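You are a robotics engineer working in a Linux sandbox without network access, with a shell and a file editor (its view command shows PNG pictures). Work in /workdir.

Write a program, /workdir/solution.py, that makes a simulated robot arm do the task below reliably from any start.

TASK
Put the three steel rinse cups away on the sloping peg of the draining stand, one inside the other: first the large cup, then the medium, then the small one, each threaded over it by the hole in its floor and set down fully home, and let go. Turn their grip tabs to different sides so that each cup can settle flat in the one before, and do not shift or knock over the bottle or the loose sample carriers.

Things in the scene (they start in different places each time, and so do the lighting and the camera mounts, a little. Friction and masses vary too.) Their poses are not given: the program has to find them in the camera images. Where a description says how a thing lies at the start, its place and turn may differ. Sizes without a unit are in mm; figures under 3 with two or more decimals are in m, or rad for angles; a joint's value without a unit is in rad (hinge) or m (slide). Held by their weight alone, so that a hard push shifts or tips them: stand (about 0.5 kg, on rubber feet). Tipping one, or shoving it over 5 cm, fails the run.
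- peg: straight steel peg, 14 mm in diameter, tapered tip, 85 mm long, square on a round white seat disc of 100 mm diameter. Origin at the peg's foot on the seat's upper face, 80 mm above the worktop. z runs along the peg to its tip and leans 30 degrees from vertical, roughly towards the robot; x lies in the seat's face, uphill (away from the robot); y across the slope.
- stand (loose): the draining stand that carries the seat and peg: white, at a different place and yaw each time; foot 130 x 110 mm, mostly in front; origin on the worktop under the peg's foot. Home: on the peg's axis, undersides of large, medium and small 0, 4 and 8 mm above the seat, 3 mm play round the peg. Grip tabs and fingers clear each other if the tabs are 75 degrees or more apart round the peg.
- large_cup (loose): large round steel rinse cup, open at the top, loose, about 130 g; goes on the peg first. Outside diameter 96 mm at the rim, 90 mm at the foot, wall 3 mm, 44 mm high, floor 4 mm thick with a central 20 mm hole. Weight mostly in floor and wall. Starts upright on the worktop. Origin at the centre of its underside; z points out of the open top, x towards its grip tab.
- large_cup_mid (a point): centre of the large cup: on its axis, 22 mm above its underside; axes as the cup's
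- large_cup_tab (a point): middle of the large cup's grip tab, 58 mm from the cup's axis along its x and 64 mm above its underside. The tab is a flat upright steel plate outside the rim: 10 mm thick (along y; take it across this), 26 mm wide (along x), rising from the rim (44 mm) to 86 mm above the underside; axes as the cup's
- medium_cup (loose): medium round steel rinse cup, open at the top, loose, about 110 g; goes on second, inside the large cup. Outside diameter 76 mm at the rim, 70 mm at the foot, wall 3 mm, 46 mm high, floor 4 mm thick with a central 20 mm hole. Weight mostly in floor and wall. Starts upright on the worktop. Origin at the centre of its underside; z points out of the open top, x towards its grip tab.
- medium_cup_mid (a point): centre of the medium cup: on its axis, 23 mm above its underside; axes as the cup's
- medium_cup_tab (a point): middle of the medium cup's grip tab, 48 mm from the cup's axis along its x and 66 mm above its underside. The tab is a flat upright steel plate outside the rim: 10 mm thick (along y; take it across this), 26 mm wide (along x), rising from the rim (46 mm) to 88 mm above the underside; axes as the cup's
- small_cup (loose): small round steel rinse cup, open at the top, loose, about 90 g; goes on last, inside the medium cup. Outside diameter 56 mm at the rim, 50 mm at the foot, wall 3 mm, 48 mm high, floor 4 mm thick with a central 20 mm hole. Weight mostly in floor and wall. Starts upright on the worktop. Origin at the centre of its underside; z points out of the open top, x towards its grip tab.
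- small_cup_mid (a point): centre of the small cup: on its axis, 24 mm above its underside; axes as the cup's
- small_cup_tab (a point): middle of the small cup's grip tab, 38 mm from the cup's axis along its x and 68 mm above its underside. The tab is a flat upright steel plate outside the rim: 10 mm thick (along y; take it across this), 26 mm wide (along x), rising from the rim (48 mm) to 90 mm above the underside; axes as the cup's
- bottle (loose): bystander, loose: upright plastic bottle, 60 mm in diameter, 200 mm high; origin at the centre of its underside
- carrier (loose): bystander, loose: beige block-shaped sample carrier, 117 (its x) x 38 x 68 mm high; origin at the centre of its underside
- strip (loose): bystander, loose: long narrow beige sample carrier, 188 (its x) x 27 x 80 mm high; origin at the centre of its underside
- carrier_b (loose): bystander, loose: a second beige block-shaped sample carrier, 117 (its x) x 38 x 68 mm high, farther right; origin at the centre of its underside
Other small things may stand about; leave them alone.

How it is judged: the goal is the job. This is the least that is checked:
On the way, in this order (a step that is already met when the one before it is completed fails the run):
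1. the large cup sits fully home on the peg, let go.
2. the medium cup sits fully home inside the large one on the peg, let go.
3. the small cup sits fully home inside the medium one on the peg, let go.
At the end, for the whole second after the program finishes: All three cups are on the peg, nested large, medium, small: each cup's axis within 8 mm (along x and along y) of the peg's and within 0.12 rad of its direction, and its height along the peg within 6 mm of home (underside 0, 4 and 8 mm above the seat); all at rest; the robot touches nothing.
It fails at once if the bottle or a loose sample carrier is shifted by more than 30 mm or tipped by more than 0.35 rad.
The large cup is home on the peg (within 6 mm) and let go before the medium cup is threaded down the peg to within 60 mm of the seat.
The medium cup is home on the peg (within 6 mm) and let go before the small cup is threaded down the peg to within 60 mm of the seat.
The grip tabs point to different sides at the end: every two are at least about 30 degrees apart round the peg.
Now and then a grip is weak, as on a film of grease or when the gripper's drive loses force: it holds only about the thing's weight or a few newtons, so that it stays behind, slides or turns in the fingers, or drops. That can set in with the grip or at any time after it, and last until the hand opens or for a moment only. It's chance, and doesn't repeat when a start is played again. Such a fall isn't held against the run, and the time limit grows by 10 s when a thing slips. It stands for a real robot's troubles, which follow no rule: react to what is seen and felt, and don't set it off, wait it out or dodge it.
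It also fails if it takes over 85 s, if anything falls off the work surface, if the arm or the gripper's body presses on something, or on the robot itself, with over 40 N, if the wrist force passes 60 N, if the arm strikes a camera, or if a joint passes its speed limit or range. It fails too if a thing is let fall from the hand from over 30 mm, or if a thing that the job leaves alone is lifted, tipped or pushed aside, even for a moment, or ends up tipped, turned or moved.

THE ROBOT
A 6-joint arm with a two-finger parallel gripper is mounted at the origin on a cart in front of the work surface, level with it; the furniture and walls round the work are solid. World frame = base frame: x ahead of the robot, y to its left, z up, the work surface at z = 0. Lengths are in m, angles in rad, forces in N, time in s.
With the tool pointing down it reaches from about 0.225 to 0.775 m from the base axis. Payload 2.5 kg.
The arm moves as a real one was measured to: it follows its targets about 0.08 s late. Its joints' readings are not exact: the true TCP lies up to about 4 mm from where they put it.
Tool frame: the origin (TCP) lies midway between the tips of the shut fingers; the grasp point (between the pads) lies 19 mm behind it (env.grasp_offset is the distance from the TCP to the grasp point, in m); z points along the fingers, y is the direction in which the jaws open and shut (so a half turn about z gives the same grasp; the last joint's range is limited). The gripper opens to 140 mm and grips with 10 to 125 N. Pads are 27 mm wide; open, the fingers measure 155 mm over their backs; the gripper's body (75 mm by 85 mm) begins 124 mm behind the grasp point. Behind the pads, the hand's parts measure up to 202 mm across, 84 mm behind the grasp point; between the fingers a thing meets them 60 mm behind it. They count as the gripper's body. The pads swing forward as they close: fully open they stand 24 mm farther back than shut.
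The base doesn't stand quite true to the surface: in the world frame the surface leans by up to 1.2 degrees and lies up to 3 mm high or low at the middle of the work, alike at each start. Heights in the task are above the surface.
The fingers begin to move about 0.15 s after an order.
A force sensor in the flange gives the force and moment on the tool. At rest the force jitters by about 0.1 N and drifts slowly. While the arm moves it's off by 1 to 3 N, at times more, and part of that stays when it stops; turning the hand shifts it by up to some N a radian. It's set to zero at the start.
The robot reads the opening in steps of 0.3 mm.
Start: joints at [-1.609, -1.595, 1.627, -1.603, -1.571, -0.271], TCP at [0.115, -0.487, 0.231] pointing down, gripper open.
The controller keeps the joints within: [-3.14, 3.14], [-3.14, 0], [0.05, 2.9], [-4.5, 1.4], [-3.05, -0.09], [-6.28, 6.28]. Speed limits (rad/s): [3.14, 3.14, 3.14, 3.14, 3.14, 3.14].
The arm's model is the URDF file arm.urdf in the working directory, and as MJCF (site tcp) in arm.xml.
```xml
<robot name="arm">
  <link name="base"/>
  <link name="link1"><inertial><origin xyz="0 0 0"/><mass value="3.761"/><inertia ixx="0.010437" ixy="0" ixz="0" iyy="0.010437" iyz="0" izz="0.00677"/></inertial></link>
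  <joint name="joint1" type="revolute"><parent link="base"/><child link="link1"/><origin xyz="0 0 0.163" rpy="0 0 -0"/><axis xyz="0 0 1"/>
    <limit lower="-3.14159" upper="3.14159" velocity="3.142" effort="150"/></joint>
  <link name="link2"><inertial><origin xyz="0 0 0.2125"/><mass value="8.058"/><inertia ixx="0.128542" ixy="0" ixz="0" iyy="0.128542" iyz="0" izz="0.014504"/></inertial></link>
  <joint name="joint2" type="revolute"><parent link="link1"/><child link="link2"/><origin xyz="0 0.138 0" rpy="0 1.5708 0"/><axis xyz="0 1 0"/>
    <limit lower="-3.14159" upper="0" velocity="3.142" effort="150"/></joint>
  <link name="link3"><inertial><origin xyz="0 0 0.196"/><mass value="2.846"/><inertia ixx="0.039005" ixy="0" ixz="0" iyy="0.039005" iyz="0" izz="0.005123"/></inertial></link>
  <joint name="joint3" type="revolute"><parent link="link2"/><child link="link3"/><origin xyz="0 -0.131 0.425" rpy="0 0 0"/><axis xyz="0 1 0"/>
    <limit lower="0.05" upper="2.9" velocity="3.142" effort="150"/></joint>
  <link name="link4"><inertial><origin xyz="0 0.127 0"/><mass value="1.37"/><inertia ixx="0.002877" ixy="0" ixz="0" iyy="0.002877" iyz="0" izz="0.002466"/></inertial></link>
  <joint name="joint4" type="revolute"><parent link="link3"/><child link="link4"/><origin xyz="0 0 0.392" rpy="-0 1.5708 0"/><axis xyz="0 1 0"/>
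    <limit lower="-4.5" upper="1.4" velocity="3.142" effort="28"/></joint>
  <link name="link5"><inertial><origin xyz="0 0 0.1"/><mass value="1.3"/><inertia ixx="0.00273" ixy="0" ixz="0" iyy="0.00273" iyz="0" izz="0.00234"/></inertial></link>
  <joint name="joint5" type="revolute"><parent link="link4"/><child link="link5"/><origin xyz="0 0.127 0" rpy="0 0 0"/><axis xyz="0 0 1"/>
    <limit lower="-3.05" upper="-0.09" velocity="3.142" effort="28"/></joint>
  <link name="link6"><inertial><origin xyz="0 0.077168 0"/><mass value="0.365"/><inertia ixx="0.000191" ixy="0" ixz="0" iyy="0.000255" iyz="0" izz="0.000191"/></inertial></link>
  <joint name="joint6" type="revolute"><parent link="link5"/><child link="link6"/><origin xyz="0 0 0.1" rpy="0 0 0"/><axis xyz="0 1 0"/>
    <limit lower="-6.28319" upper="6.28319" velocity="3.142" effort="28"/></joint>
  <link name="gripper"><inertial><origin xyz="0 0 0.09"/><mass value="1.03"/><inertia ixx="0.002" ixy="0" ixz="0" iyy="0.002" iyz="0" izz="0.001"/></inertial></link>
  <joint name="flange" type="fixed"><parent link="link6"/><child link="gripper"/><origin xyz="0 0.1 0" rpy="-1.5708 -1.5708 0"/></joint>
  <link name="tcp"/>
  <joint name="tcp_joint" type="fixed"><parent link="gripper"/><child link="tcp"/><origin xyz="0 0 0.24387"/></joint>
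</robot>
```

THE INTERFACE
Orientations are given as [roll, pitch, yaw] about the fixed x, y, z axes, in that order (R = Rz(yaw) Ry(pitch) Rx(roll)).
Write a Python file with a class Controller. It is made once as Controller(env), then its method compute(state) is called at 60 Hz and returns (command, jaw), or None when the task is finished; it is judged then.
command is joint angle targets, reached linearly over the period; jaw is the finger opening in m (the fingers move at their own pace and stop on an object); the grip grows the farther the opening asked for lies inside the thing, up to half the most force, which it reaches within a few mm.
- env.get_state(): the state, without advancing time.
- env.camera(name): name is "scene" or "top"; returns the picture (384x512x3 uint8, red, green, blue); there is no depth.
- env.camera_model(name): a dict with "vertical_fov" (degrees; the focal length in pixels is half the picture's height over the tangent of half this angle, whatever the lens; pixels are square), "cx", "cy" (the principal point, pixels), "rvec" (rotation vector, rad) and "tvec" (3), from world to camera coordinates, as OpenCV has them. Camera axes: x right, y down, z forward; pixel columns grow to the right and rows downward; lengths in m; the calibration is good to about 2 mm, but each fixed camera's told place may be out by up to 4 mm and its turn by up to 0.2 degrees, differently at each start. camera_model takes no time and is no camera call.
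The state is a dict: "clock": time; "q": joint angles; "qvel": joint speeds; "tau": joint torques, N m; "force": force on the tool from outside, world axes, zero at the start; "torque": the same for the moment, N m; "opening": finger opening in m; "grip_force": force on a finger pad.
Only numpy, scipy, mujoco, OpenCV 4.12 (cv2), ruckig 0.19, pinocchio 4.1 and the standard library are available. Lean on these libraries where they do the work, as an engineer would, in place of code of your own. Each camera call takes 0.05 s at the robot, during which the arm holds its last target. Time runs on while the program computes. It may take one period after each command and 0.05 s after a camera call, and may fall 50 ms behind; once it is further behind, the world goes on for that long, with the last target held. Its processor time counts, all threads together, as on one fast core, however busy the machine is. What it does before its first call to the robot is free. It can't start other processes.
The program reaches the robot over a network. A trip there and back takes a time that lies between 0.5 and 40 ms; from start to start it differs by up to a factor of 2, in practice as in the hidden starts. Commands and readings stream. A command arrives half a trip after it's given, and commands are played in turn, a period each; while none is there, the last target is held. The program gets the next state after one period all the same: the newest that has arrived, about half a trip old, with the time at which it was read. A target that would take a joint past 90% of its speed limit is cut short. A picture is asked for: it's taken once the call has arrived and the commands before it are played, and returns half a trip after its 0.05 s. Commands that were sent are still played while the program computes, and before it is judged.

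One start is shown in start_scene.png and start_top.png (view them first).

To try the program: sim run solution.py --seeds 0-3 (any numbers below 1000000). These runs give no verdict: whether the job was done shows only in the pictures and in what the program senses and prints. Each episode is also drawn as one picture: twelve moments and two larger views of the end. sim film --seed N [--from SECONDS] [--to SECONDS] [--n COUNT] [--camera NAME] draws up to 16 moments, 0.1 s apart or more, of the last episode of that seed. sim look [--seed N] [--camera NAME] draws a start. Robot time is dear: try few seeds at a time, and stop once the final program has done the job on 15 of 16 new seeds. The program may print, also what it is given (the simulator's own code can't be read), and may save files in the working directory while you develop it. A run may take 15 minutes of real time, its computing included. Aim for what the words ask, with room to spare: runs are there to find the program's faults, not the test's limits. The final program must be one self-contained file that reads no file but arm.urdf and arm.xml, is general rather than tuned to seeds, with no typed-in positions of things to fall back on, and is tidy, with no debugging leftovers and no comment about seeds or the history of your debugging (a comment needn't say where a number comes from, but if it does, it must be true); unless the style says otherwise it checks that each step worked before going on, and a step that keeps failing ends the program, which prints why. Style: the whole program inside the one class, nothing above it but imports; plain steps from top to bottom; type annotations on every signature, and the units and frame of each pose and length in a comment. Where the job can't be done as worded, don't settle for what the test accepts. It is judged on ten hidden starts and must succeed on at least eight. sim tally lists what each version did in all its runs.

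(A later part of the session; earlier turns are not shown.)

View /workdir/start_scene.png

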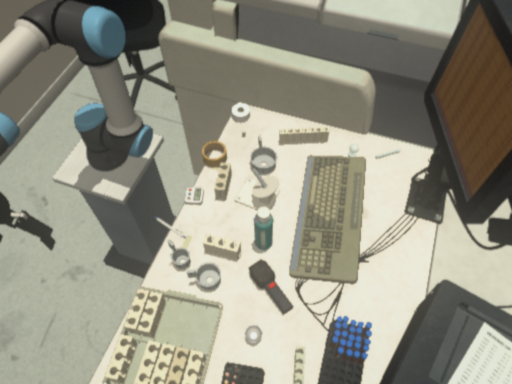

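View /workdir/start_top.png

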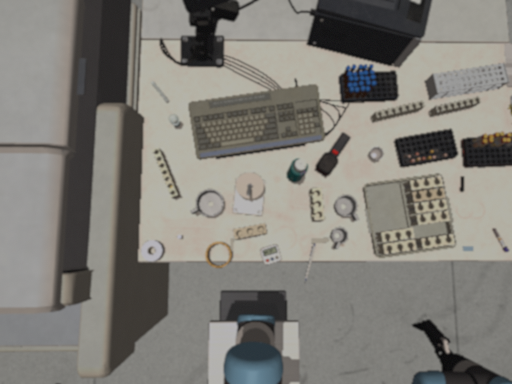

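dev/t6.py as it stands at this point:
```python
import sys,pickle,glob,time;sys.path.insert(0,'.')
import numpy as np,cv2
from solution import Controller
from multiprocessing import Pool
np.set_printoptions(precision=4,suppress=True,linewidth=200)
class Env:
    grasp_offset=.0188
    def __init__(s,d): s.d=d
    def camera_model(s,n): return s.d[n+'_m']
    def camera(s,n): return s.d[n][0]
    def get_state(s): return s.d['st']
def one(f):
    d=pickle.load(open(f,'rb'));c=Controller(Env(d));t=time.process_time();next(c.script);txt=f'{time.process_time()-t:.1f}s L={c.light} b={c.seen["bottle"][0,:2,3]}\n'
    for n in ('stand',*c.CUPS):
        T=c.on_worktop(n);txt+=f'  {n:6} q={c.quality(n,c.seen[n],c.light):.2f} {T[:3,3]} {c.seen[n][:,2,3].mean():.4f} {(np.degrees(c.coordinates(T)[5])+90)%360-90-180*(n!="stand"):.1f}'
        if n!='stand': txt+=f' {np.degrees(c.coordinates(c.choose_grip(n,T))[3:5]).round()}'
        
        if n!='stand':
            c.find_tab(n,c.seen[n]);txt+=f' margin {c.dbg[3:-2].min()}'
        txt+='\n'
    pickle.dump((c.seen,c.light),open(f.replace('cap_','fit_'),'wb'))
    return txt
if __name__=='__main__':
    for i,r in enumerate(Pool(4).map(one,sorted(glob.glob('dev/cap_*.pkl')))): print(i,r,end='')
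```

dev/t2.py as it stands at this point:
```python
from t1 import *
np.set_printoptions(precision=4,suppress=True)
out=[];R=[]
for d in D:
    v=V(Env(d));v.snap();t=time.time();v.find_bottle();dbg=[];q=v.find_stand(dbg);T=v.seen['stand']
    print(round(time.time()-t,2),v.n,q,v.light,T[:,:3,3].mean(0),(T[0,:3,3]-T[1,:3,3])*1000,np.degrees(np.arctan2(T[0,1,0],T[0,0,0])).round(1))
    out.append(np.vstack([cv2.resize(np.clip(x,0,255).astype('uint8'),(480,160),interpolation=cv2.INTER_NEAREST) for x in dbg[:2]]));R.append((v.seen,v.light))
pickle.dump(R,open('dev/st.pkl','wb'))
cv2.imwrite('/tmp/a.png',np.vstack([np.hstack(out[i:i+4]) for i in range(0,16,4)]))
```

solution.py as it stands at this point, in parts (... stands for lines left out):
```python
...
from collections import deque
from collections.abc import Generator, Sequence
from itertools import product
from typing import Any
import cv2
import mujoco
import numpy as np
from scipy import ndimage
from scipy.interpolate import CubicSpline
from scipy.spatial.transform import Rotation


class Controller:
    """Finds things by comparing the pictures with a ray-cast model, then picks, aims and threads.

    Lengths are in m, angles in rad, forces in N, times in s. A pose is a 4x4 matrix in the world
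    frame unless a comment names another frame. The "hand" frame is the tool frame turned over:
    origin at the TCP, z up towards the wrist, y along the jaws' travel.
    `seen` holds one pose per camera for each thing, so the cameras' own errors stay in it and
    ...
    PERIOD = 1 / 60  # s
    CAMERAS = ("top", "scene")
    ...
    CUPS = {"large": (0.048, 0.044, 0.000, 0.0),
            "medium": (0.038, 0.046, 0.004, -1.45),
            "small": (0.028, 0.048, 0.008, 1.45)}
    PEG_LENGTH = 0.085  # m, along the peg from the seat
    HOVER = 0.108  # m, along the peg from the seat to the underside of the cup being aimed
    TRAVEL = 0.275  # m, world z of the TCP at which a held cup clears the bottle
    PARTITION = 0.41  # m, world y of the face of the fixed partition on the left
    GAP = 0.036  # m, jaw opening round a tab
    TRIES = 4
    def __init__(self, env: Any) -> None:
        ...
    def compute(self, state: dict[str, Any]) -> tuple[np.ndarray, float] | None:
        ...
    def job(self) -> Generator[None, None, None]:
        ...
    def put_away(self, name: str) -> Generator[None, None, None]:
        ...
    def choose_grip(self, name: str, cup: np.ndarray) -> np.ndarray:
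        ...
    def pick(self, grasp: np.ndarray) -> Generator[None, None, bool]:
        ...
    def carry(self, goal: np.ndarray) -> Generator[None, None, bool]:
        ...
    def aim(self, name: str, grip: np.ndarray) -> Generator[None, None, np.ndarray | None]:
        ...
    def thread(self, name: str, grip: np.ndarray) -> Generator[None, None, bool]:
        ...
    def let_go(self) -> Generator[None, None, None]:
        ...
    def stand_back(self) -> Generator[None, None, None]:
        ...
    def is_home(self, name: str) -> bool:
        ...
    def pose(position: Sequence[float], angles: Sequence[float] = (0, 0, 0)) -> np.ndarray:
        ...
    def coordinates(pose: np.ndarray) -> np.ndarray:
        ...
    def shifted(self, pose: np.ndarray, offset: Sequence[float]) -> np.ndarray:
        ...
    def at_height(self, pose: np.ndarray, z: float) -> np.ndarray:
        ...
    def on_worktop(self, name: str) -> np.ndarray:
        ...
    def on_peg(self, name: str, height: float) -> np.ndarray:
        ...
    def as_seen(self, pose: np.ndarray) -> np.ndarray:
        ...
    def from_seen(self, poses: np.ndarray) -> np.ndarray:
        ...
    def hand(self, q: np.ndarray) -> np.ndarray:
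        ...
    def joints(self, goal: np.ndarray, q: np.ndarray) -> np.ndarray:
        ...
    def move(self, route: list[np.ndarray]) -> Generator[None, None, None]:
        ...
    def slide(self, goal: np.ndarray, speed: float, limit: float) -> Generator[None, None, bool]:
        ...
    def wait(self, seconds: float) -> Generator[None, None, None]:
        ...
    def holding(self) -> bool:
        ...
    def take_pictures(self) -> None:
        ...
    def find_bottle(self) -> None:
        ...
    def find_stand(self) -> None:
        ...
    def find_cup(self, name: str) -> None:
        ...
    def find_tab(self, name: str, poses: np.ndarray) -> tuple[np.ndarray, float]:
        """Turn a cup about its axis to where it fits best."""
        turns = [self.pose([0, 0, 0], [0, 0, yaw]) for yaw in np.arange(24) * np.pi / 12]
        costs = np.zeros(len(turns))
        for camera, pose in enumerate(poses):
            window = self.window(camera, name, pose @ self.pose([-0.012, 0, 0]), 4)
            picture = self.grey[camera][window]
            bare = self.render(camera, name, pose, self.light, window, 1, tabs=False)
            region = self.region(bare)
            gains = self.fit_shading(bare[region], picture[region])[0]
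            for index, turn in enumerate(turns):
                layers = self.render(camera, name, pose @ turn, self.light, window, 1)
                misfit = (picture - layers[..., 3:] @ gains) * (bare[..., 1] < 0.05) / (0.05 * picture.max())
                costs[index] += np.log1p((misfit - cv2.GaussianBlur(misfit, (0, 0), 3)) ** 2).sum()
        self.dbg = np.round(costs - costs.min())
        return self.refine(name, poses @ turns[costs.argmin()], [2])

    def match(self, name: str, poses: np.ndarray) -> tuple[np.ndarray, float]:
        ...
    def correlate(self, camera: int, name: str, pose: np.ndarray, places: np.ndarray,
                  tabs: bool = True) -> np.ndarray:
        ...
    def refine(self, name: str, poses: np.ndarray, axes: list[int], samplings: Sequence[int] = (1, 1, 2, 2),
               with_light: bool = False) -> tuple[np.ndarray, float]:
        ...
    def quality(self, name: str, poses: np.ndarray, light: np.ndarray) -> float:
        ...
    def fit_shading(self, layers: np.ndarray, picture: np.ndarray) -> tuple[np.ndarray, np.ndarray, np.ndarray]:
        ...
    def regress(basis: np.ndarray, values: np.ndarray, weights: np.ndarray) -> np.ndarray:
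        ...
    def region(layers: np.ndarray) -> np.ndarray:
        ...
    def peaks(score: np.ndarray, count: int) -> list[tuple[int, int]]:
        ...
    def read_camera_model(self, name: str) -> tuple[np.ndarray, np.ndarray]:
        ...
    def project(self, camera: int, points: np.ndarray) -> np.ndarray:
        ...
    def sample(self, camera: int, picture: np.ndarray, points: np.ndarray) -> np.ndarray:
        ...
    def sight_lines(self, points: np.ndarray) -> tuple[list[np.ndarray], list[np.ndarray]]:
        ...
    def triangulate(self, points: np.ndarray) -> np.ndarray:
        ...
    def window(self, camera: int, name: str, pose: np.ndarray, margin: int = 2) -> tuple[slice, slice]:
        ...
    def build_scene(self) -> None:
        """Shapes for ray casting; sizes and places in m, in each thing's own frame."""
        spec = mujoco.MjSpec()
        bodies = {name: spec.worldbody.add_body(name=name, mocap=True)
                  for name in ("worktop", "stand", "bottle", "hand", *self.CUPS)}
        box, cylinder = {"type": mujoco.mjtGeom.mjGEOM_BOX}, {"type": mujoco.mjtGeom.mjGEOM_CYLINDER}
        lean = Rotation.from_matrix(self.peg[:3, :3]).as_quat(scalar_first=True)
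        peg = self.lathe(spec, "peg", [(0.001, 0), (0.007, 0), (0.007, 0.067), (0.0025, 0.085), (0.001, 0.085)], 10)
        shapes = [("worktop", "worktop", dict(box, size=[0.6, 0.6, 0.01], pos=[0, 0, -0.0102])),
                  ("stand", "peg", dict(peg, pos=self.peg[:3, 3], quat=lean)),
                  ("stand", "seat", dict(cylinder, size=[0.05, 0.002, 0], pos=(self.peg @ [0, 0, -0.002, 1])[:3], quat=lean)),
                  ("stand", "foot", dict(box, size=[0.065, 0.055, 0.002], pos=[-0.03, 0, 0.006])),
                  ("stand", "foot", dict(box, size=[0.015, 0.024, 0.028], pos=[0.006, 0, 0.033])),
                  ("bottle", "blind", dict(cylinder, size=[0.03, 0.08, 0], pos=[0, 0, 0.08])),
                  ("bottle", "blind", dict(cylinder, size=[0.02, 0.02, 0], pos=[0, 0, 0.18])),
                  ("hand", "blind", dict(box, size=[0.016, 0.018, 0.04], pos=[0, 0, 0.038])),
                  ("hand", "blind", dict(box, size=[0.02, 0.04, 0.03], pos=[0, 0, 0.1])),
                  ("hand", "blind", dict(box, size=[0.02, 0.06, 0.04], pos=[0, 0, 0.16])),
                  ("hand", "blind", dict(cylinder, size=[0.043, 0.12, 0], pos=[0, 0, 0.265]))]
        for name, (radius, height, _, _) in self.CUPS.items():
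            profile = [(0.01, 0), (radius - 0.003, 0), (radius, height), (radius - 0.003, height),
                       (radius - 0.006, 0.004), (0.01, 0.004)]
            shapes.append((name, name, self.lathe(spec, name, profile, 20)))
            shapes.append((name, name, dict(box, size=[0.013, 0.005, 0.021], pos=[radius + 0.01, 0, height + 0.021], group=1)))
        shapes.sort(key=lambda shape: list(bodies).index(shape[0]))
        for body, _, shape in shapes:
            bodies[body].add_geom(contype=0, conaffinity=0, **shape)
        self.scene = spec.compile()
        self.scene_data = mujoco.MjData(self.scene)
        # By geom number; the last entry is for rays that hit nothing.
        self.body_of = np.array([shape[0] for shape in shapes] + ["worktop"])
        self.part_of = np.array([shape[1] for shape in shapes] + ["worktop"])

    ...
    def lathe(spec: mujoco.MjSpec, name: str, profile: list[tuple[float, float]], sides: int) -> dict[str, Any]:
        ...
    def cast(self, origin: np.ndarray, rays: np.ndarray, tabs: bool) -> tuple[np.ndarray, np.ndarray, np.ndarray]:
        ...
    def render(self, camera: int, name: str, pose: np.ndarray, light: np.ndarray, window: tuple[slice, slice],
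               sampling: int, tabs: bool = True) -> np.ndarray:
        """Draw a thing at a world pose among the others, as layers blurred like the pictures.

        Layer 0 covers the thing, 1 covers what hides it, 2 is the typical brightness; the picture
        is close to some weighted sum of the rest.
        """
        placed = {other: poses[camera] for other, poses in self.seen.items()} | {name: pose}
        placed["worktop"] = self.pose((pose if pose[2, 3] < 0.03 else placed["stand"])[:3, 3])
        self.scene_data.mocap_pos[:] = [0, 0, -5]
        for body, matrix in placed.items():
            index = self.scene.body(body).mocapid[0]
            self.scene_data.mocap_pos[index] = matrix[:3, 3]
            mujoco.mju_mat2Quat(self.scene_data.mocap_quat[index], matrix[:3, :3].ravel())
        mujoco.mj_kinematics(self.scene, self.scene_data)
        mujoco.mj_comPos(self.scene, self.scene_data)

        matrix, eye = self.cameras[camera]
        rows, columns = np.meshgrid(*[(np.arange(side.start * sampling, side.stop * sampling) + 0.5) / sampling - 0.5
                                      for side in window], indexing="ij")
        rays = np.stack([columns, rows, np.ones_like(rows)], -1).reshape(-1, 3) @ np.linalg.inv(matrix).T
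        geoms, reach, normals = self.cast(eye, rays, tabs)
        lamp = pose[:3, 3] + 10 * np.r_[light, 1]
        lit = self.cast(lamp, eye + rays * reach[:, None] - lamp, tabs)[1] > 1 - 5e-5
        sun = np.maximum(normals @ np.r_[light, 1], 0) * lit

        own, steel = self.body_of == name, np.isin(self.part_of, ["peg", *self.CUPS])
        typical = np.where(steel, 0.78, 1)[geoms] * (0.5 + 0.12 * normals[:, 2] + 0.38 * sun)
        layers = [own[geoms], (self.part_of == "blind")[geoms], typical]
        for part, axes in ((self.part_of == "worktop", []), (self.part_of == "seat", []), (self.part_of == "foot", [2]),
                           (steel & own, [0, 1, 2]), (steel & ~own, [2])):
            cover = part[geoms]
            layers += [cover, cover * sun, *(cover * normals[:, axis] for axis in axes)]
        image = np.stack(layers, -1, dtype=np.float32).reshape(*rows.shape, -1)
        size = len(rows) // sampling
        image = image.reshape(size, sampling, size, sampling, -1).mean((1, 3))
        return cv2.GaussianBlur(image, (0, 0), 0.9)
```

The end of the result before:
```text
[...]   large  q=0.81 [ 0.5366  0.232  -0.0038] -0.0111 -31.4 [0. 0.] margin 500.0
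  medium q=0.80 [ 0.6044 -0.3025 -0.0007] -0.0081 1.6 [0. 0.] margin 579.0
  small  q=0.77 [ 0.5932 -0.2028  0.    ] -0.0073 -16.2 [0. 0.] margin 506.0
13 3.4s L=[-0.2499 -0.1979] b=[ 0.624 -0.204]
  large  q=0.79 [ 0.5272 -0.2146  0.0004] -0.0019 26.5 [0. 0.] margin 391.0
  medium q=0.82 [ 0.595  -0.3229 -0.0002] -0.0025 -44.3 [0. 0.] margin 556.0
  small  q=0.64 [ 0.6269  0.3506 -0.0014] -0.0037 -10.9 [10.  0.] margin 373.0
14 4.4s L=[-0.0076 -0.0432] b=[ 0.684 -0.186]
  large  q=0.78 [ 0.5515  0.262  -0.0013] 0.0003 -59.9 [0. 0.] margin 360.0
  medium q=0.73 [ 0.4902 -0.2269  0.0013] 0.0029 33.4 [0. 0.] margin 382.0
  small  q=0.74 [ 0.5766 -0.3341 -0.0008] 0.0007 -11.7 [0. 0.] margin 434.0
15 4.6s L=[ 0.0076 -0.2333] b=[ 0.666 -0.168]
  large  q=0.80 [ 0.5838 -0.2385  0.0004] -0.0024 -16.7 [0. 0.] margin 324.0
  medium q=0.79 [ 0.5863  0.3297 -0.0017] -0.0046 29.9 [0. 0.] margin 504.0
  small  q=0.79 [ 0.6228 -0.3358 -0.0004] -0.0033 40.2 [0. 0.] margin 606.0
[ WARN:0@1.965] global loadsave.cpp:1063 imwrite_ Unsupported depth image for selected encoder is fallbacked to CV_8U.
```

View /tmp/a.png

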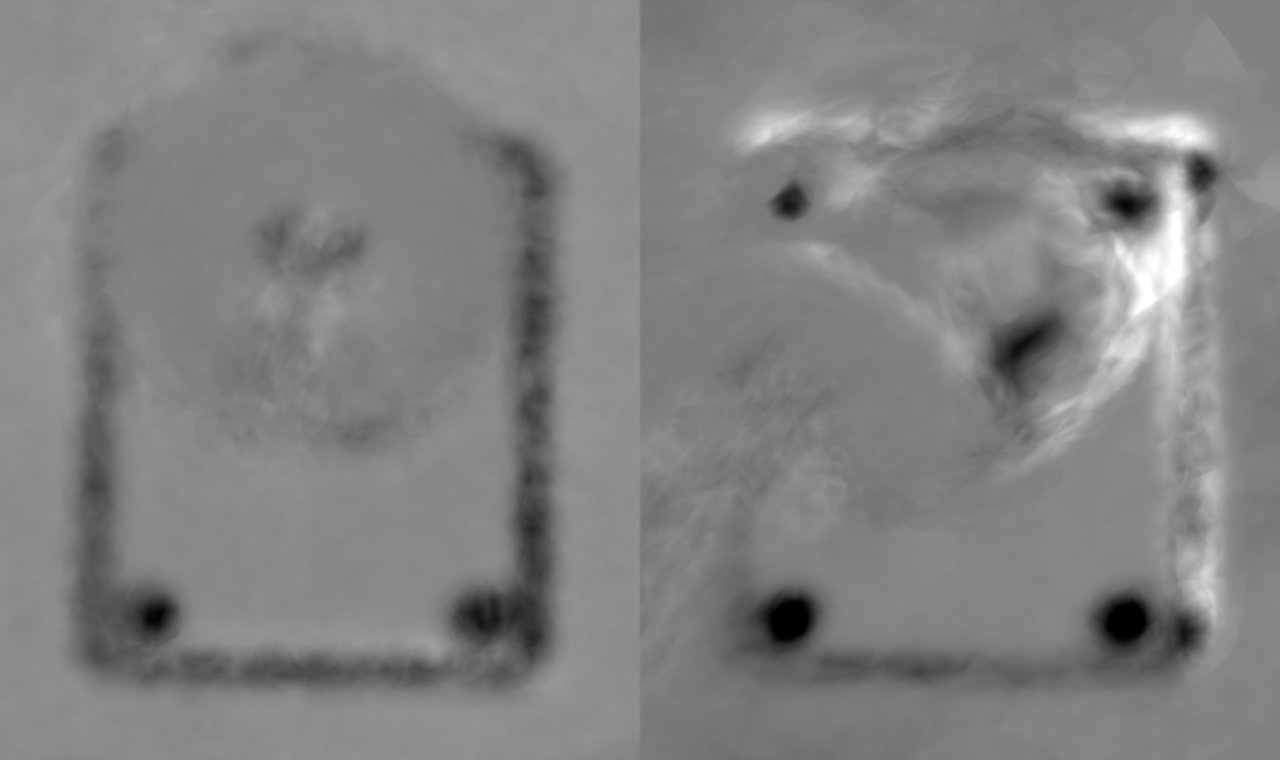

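```bash
cd /workdir; python - <<'E'
s=open('solution.py').read()
s=s.replace('''("stand", "foot", dict(box, size=[0.065, 0.055, 0.002], pos=[-0.03, 0, 0.006])),''','''("stand", "rim", dict(box, size=[0.0655, 0.0555, 0.002], pos=[-0.03, 0, 0.0055])),
                  ("stand", "foot", dict(box, size=[0.063, 0.053, 0.001], pos=[-0.03, 0, 0.007])),
                  *[("stand", "screw", dict(cylinder, size=[0.0035, 0.001, 0], pos=[x, y, 0.008]))
                    for x, y in product((-0.082, 0.022), (-0.042, 0.042))],''')
s=s.replace('''(self.part_of == "foot", [2]),
''','''(self.part_of == "foot", [2]),
                           (self.part_of == "rim", [2]), (self.part_of == "screw", []),
''')
open('solution.py','w').write(s)
E
OMP_NUM_THREADS=1 python dev/t6.py | grep -E "stand|L="; cat > dev/t8.py <<'E'
from t6 import *
f=sorted(glob.glob('dev/cap_*.pkl'))[9]
c=Controller(Env(pickle.load(open(f,'rb'))));c.take_pictures();c.seen,c.light=pickle.load(open(f.replace('cap_','fit_'),'rb'))
n='small';o=[];c.find_tab(n,c.seen[n]);print(c.dbg)
for k in (0,1):
    row=[]
    for yaw in (None,np.pi+.1):
        T=c.seen[n][k]
        if yaw: T=c.pose(T[:3,3],[0,0,yaw])
        w=c.window(k,n,T,8);A=c.render(k,n,T,c.light,w,3);m=c.region(A);gn=c.fit_shading(A[m],c.grey[k][w][m])[0]
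        row+=[cv2.resize(x,(400,400),interpolation=0) for x in (c.grey[k][w],A[...,3:]@gn)]
    o.append(np.hstack(row))
cv2.imwrite('/tmp/a.png',np.vstack(o).clip(0,255).astype('uint8'))
E
python dev/t8.py
```

View /tmp/a.png

```text
0 3.4s L=[ 0.1515 -0.1987] b=[ 0.675 -0.144]
  stand  q=0.86 [ 0.5894  0.0893 -0.0012] -0.0075 18.2
1 3.6s L=[0.0451 0.5754] b=[ 0.633 -0.177]
  stand  q=0.88 [0.6313 0.0372 0.0009] 0.0063 -16.7
2 7.8s L=[0.0123 0.1929] b=[ 0.612 -0.165]
  stand  q=0.87 [ 0.5714 -0.0113  0.0012] 0.0116 -19.2
3 3.3s L=[-0.024   0.0095] b=[ 0.663 -0.18 ]
  stand  q=0.83 [ 0.651  -0.0675 -0.    ] -0.0012 3.3
4 5.2s L=[-0.0803 -0.1863] b=[ 0.594 -0.087]
  stand  q=0.81 [ 0.6398  0.0697 -0.    ] -0.0032 -8.5
5 3.5s L=[ 0.1989 -0.0311] b=[ 0.657 -0.18 ]
  stand  q=0.83 [0.575  0.09   0.0002] 0.0024 -3.9
6 4.1s L=[0.0638 0.0345] b=[ 0.621 -0.177]
  stand  q=0.75 [0.6848 0.0169 0.0002] -0.0027 -16.2
7 4.5s L=[ 0.0024 -0.0464] b=[ 0.696 -0.147]
  stand  q=0.80 [0.6276 0.0612 0.0006] 0.0025 -8.1
8 4.6s L=[-0.0922 -0.1678] b=[ 0.642 -0.183]
  stand  q=0.89 [ 0.5895 -0.0758  0.0004] 0.0036 -14.2
9 3.6s L=[0.6694 0.6095] b=[ 0.639 -0.159]
  stand  q=0.89 [ 0.607  -0.0447 -0.0008] 0.0002 -19.1
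10 3.7s L=[0.2578 0.0147] b=[ 0.615 -0.153]
  stand  q=0.84 [ 0.6804 -0.0018  0.002 ] 0.0112 11.4
11 3.1s L=[-0.0442  0.0889] b=[ 0.657 -0.15 ]
  stand  q=0.74 [0.6287 0.103  0.0001] -0.0051 17.1
12 3.4s L=[ 0.0301 -0.1343] b=[ 0.69  -0.159]
  stand  q=0.85 [ 0.6722  0.0322 -0.0017] -0.0094 -12.7
13 3.4s L=[-0.2525 -0.1872] b=[ 0.624 -0.204]
  stand  q=0.85 [ 0.6722  0.0581 -0.001 ] -0.0034 14.0
14 3.2s L=[ 0.0159 -0.0353] b=[ 0.684 -0.186]
  stand  q=0.75 [0.5891 0.1043 0.0003] 0.0014 -9.8
15 4.1s L=[ 0.0492 -0.2251] b=[ 0.666 -0.168]
  stand  q=0.79 [ 0.6296  0.1802 -0.0004] -0.0031 -15.7
[  0.  33. 206. 316. 313. 203. 244. 221. 184. 225. 241. 252. 178. 126.  96. 129.  39.  68. 124. 148. 111.  49.  35.  43.]
```

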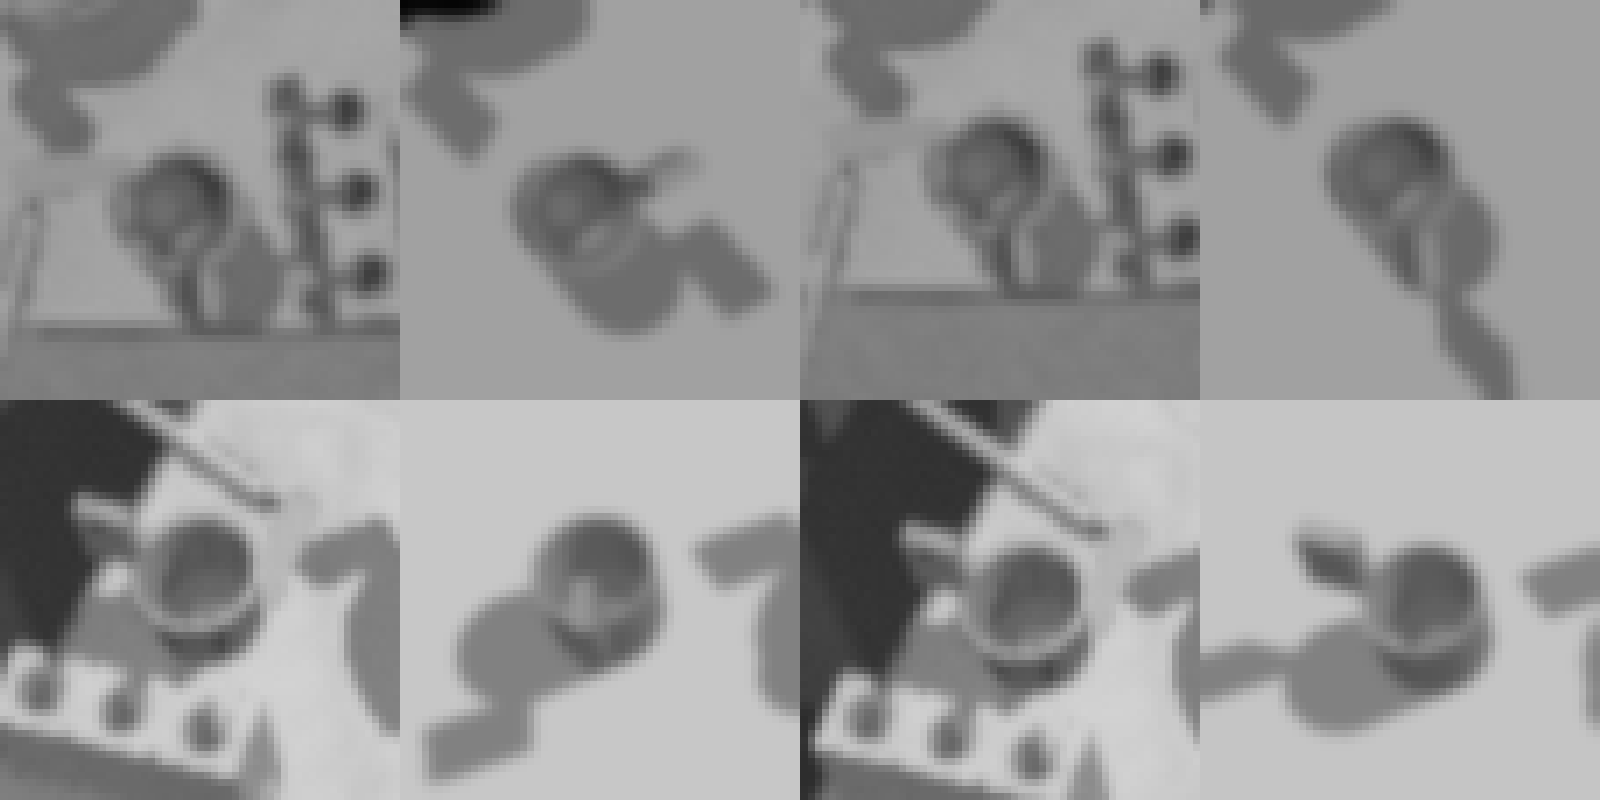

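```bash
cd /workdir; python - <<'E'
s=open('solution.py').read()
a=s.index('            for index, turn in enumerate(turns):');b=s.index('        self.dbg')
s=s[:a]+'''            backdrop = cv2.medianBlur(self.grey[camera].astype(np.uint8), 13)[window]
            for index, turn in enumerate(turns):
                layers = self.render(camera, name, pose @ turn, self.light, window, 1)
                # Behind the cup is either plain worktop or some broad patch of another shade.
                things = layers[..., 5:] @ gains[2:]
                misfit = (picture - things - [layers[..., 3:5] @ gains[:2], layers[..., 3] * backdrop]) / (0.05 * picture.max())
                plain, other = np.log1p(misfit**2)
                costs[index] += np.minimum(plain, other + 0.2)[bare[..., 1] < 0.05].sum()
'''+s[b:]
open('solution.py','w').write(s)
E
OMP_NUM_THREADS=1 python dev/t6.py | grep margin | awk '{printf "%s %s %s | ", $1,$(NF-4),$NF} NR%3==0{print ""}'
cat > dev/mk.py <<'E'
# builds dev/run.py = solution + logging
s=open('solution.py').read().replace('class Controller:','class Base:')
s+='''
import pickle,time
class Controller(Base):
    def __init__(s,env):
        s.log=[];s.pics=[];s.ev=[];super().__init__(env)
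    def take_pictures(s):
        super().take_pictures();s.pics.append(dict(t=s.state['clock'],q=s.state['q'],im=[c.astype('uint8') for c in s.colour],seen=dict(s.seen),light=s.light,level=s.level))
    def compute(s,st):
        try: r=super().compute(st)
        except Exception:
            import traceback;print(traceback.format_exc());r=None
        s.log.append(np.r_[st['clock'],st['q'],st['force'],st['torque'],st['opening'],st['grip_force'],s.q,s.jaw])
        if r is None:
            tag='%d'%(abs(s.env.camera_model('top')['tvec'][1])*1e6)
            print('log',tag);pickle.dump(dict(log=np.array(s.log),pics=s.pics,seen=s.seen,st=st,**{n+'_m':s.env.camera_model(n) for n in s.CAMERAS}),open('dev/log_%s.pkl'%tag,'wb'))
        return r
'''
open('dev/run.py','w').write(s)
E
python dev/mk.py; sim run dev/run.py --seeds 0-1
```

```text
large -2.9 446.0 | medium 5.3 507.0 | small -17.9 403.0 | 
large -33.1 283.0 | medium -31.6 386.0 | small 10.9 572.0 | 
large 26.6 493.0 | medium -60.0 253.0 | small -39.2 419.0 | 
large -38.1 277.0 | medium 5.0 373.0 | small 47.3 478.0 | 
large -57.6 261.0 | medium -16.9 400.0 | small 62.0 439.0 | 
large -32.0 325.0 | medium 60.4 328.0 | small 10.4 418.0 | 
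large -45.0 373.0 | medium 0.0 489.0 | small -30.9 322.0 | 
large 31.3 488.0 | medium -13.5 414.0 | small 0.7 443.0 | 
large 18.5 383.0 | medium -7.0 366.0 | small 63.1 342.0 | 
large -32.3 364.0 | medium 13.0 397.0 | small 5.2 281.0 | 
large 43.2 429.0 | medium -29.3 291.0 | small 43.1 522.0 | 
large -2.5 159.0 | medium -15.5 308.0 | small -25.9 365.0 | 
large -32.0 433.0 | medium 1.8 423.0 | small -16.0 347.0 | 
large 26.5 270.0 | medium -44.4 558.0 | small -10.9 382.0 | 
large -59.9 309.0 | medium 33.2 367.0 | small -11.5 441.0 | 
large -16.9 314.0 | medium 29.7 427.0 | small 40.3 436.0 | 
seed 0: ran (42.2 s, 6.52 s of it while the program computed)
  peaks (forces smoothed over 0.04 s; joint_speed as a share of its limit): {'wrist_N': 10.48, 'joint_speed': 0.75}
  printed:
    10.2 large aim 0.7 [ 1.5 -4.3 -3.4] [-0.  -1.4 -0. ]
    seat False [ 3.51768786e-02 -5.44094578e-04  1.58173870e+00]
    15.8 large home 0.78 [ 2.7 -1.1  0.7] [-0.   0.   0.6] stand 0.87 [-0.5  0.1 -0.6]
    21.8 medium aim 0.59 [ 1.5 -1.4  1.4] [ 0.  -1.4 -0. ]
    seat False [ 0.04011405 -0.00252441  1.66139171]
    28.4 medium home 0.62 [ 0.1 -0.   0.9] [ 0.  0. -2.] stand 0.87 [ 0.2 -0.1 -0.2]
    34.3 small aim 0.77 [-3.3  0.2 -0. ] [-0.  -5.2 -0. ]
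    seat False [0.08345925 0.00315749 0.91760964]
    40.1 small home 0.71 [2.1 0.  0.9] [-0.   0.  -4.4] stand 0.86 [ 0.  -0.1  0.1]
    All three cups are home.
    log 613060
seed 1: ran (41.72 s, 5.88 s of it while the program computed)
  peaks (forces smoothed over 0.04 s; joint_speed as a share of its limit): {'wrist_N': 9.98, 'joint_speed': 0.75}
  printed:
    9.2 large aim 0.84 [-3.7 -3.7 -2.4] [ 0.  -0.8  0. ]
    seat False [0.0286892  0.00241697 2.19304667]
    15.1 large home 0.83 [ 2.8 -2.   0.2] [ 0.   0.  -0.3] stand 0.89 [-1.   1.2 -1.4]
    21.2 medium aim 0.78 [ 6.2 -1.6 -5. ] [-0.  -3.9  0. ]
    seat False [ 2.15566219e-01 -1.86622892e-03  3.14809623e+00]
    27.3 medium home 0.71 [ 1.9  2.2 -1.6] [0.  0.  2.9] stand 0.88 [-0.  -0.2  0.1]
    33.4 small aim 0.77 [-4.6  2.2 -1.6] [ 0.  -0.8  0. ]
    seat False [3.82083251e-02 1.98216868e-03 2.54643870e+00]
    39.6 small home 0.71 [ 0.6 -2.3  1.1] [0.  0.  1.7] stand 0.87 [ 0.1  0.1 -0.1]
    All three cups are home.
    log 582094
seed 0 drawn, picture: /workdir/pics/film_18_0.png
seed 1 drawn, picture: /workdir/pics/film_18_1.png
2 run
```

View /workdir/pics/film_18_0.png

```bash
cd /workdir; python -c "import matplotlib" ; cat > dev/pl.py <<'E'
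import sys,pickle,numpy as np,cv2
sys.path.insert(0,'.');sys.path.insert(0,'dev')
from t6 import *
d=pickle.load(open(f'dev/log_{sys.argv[1]}.pkl','rb'));L=d['log'];c=Controller(Env(d))
t0,t1=map(float,sys.argv[2:4]) if len(sys.argv)>2 else (L[1,0],L[-1,0])
L=L[(L[:,0]>=t0)&(L[:,0]<=t1)];H=np.array([c.hand(q) for q in L[:,1:7]])
F=np.einsum('nji,nj->ni',H[:,:3,:3],L[:,7:10]);M=np.einsum('nji,nj->ni',H[:,:3,:3],L[:,10:13])
rows=[('pos',H[:,:3,3]),('F hand',F),('M hand',M),('open',L[:,[13,21]].clip(0,.04)),('grip',L[:,14:15])];im=np.full((1200,1900,3),255,'uint8')
for i,(n,Y) in enumerate(rows):
    lo,hi=Y.min(),Y.max()+1e-9;X=(L[:,0]-t0)/(t1-t0)*1830+60
    for v in np.linspace(lo,hi,6):
        y=int(i*240+225-(v-lo)/(hi-lo)*210);cv2.line(im,(60,y),(1900,y),(220,)*3);cv2.putText(im,'%.3f'%v,(0,y),0,.4,(0,0,0))
    for k,col in zip(Y.T,((0,0,255),(0,150,0),(255,0,0))): cv2.polylines(im,[np.c_[X,i*240+225-(k-lo)/(hi-lo)*210].astype('i4')],False,col)
    cv2.putText(im,n,(70,i*240+20),0,.6,(0,0,0))
for t in np.arange(np.ceil(t0),t1): cv2.putText(im,'%d'%t,(int((t-t0)/(t1-t0)*1830+60),1198),0,.4,(0,0,0))
cv2.imwrite('/tmp/a.png',im)
o=[]
for p in d['pics'][:9]:
    r=[]
    for k in (0,1):
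        u,v=c.project(k,d['seen']['stand'][k][:3,3]+[-.04,0,.14]).astype(int);r.append(cv2.resize(p['im'][k][v-45:v+45,u-45:u+45,::-1],None,fx=3,fy=3,interpolation=2))
    o.append(np.vstack(r))
cv2.imwrite('/tmp/b.png',np.hstack(o))
E
python dev/pl.py 613060
```

View /tmp/a.png

View /tmp/b.png

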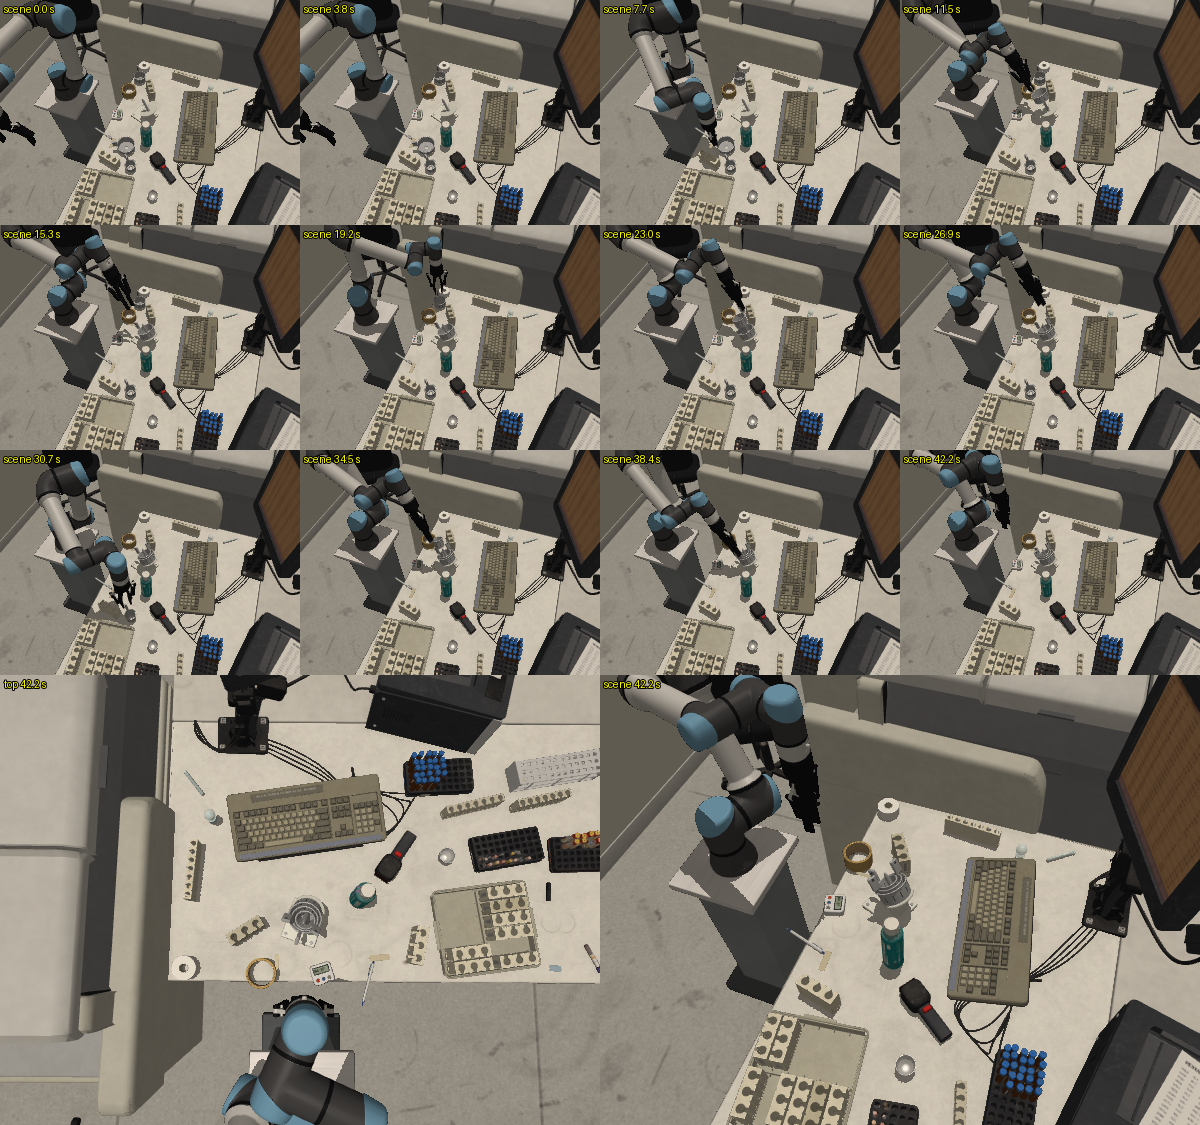

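```text
Traceback (most recent call last):
  File "<string>", line 1, in <module>
    import matplotlib
ModuleNotFoundError: No module named 'matplotlib'
```

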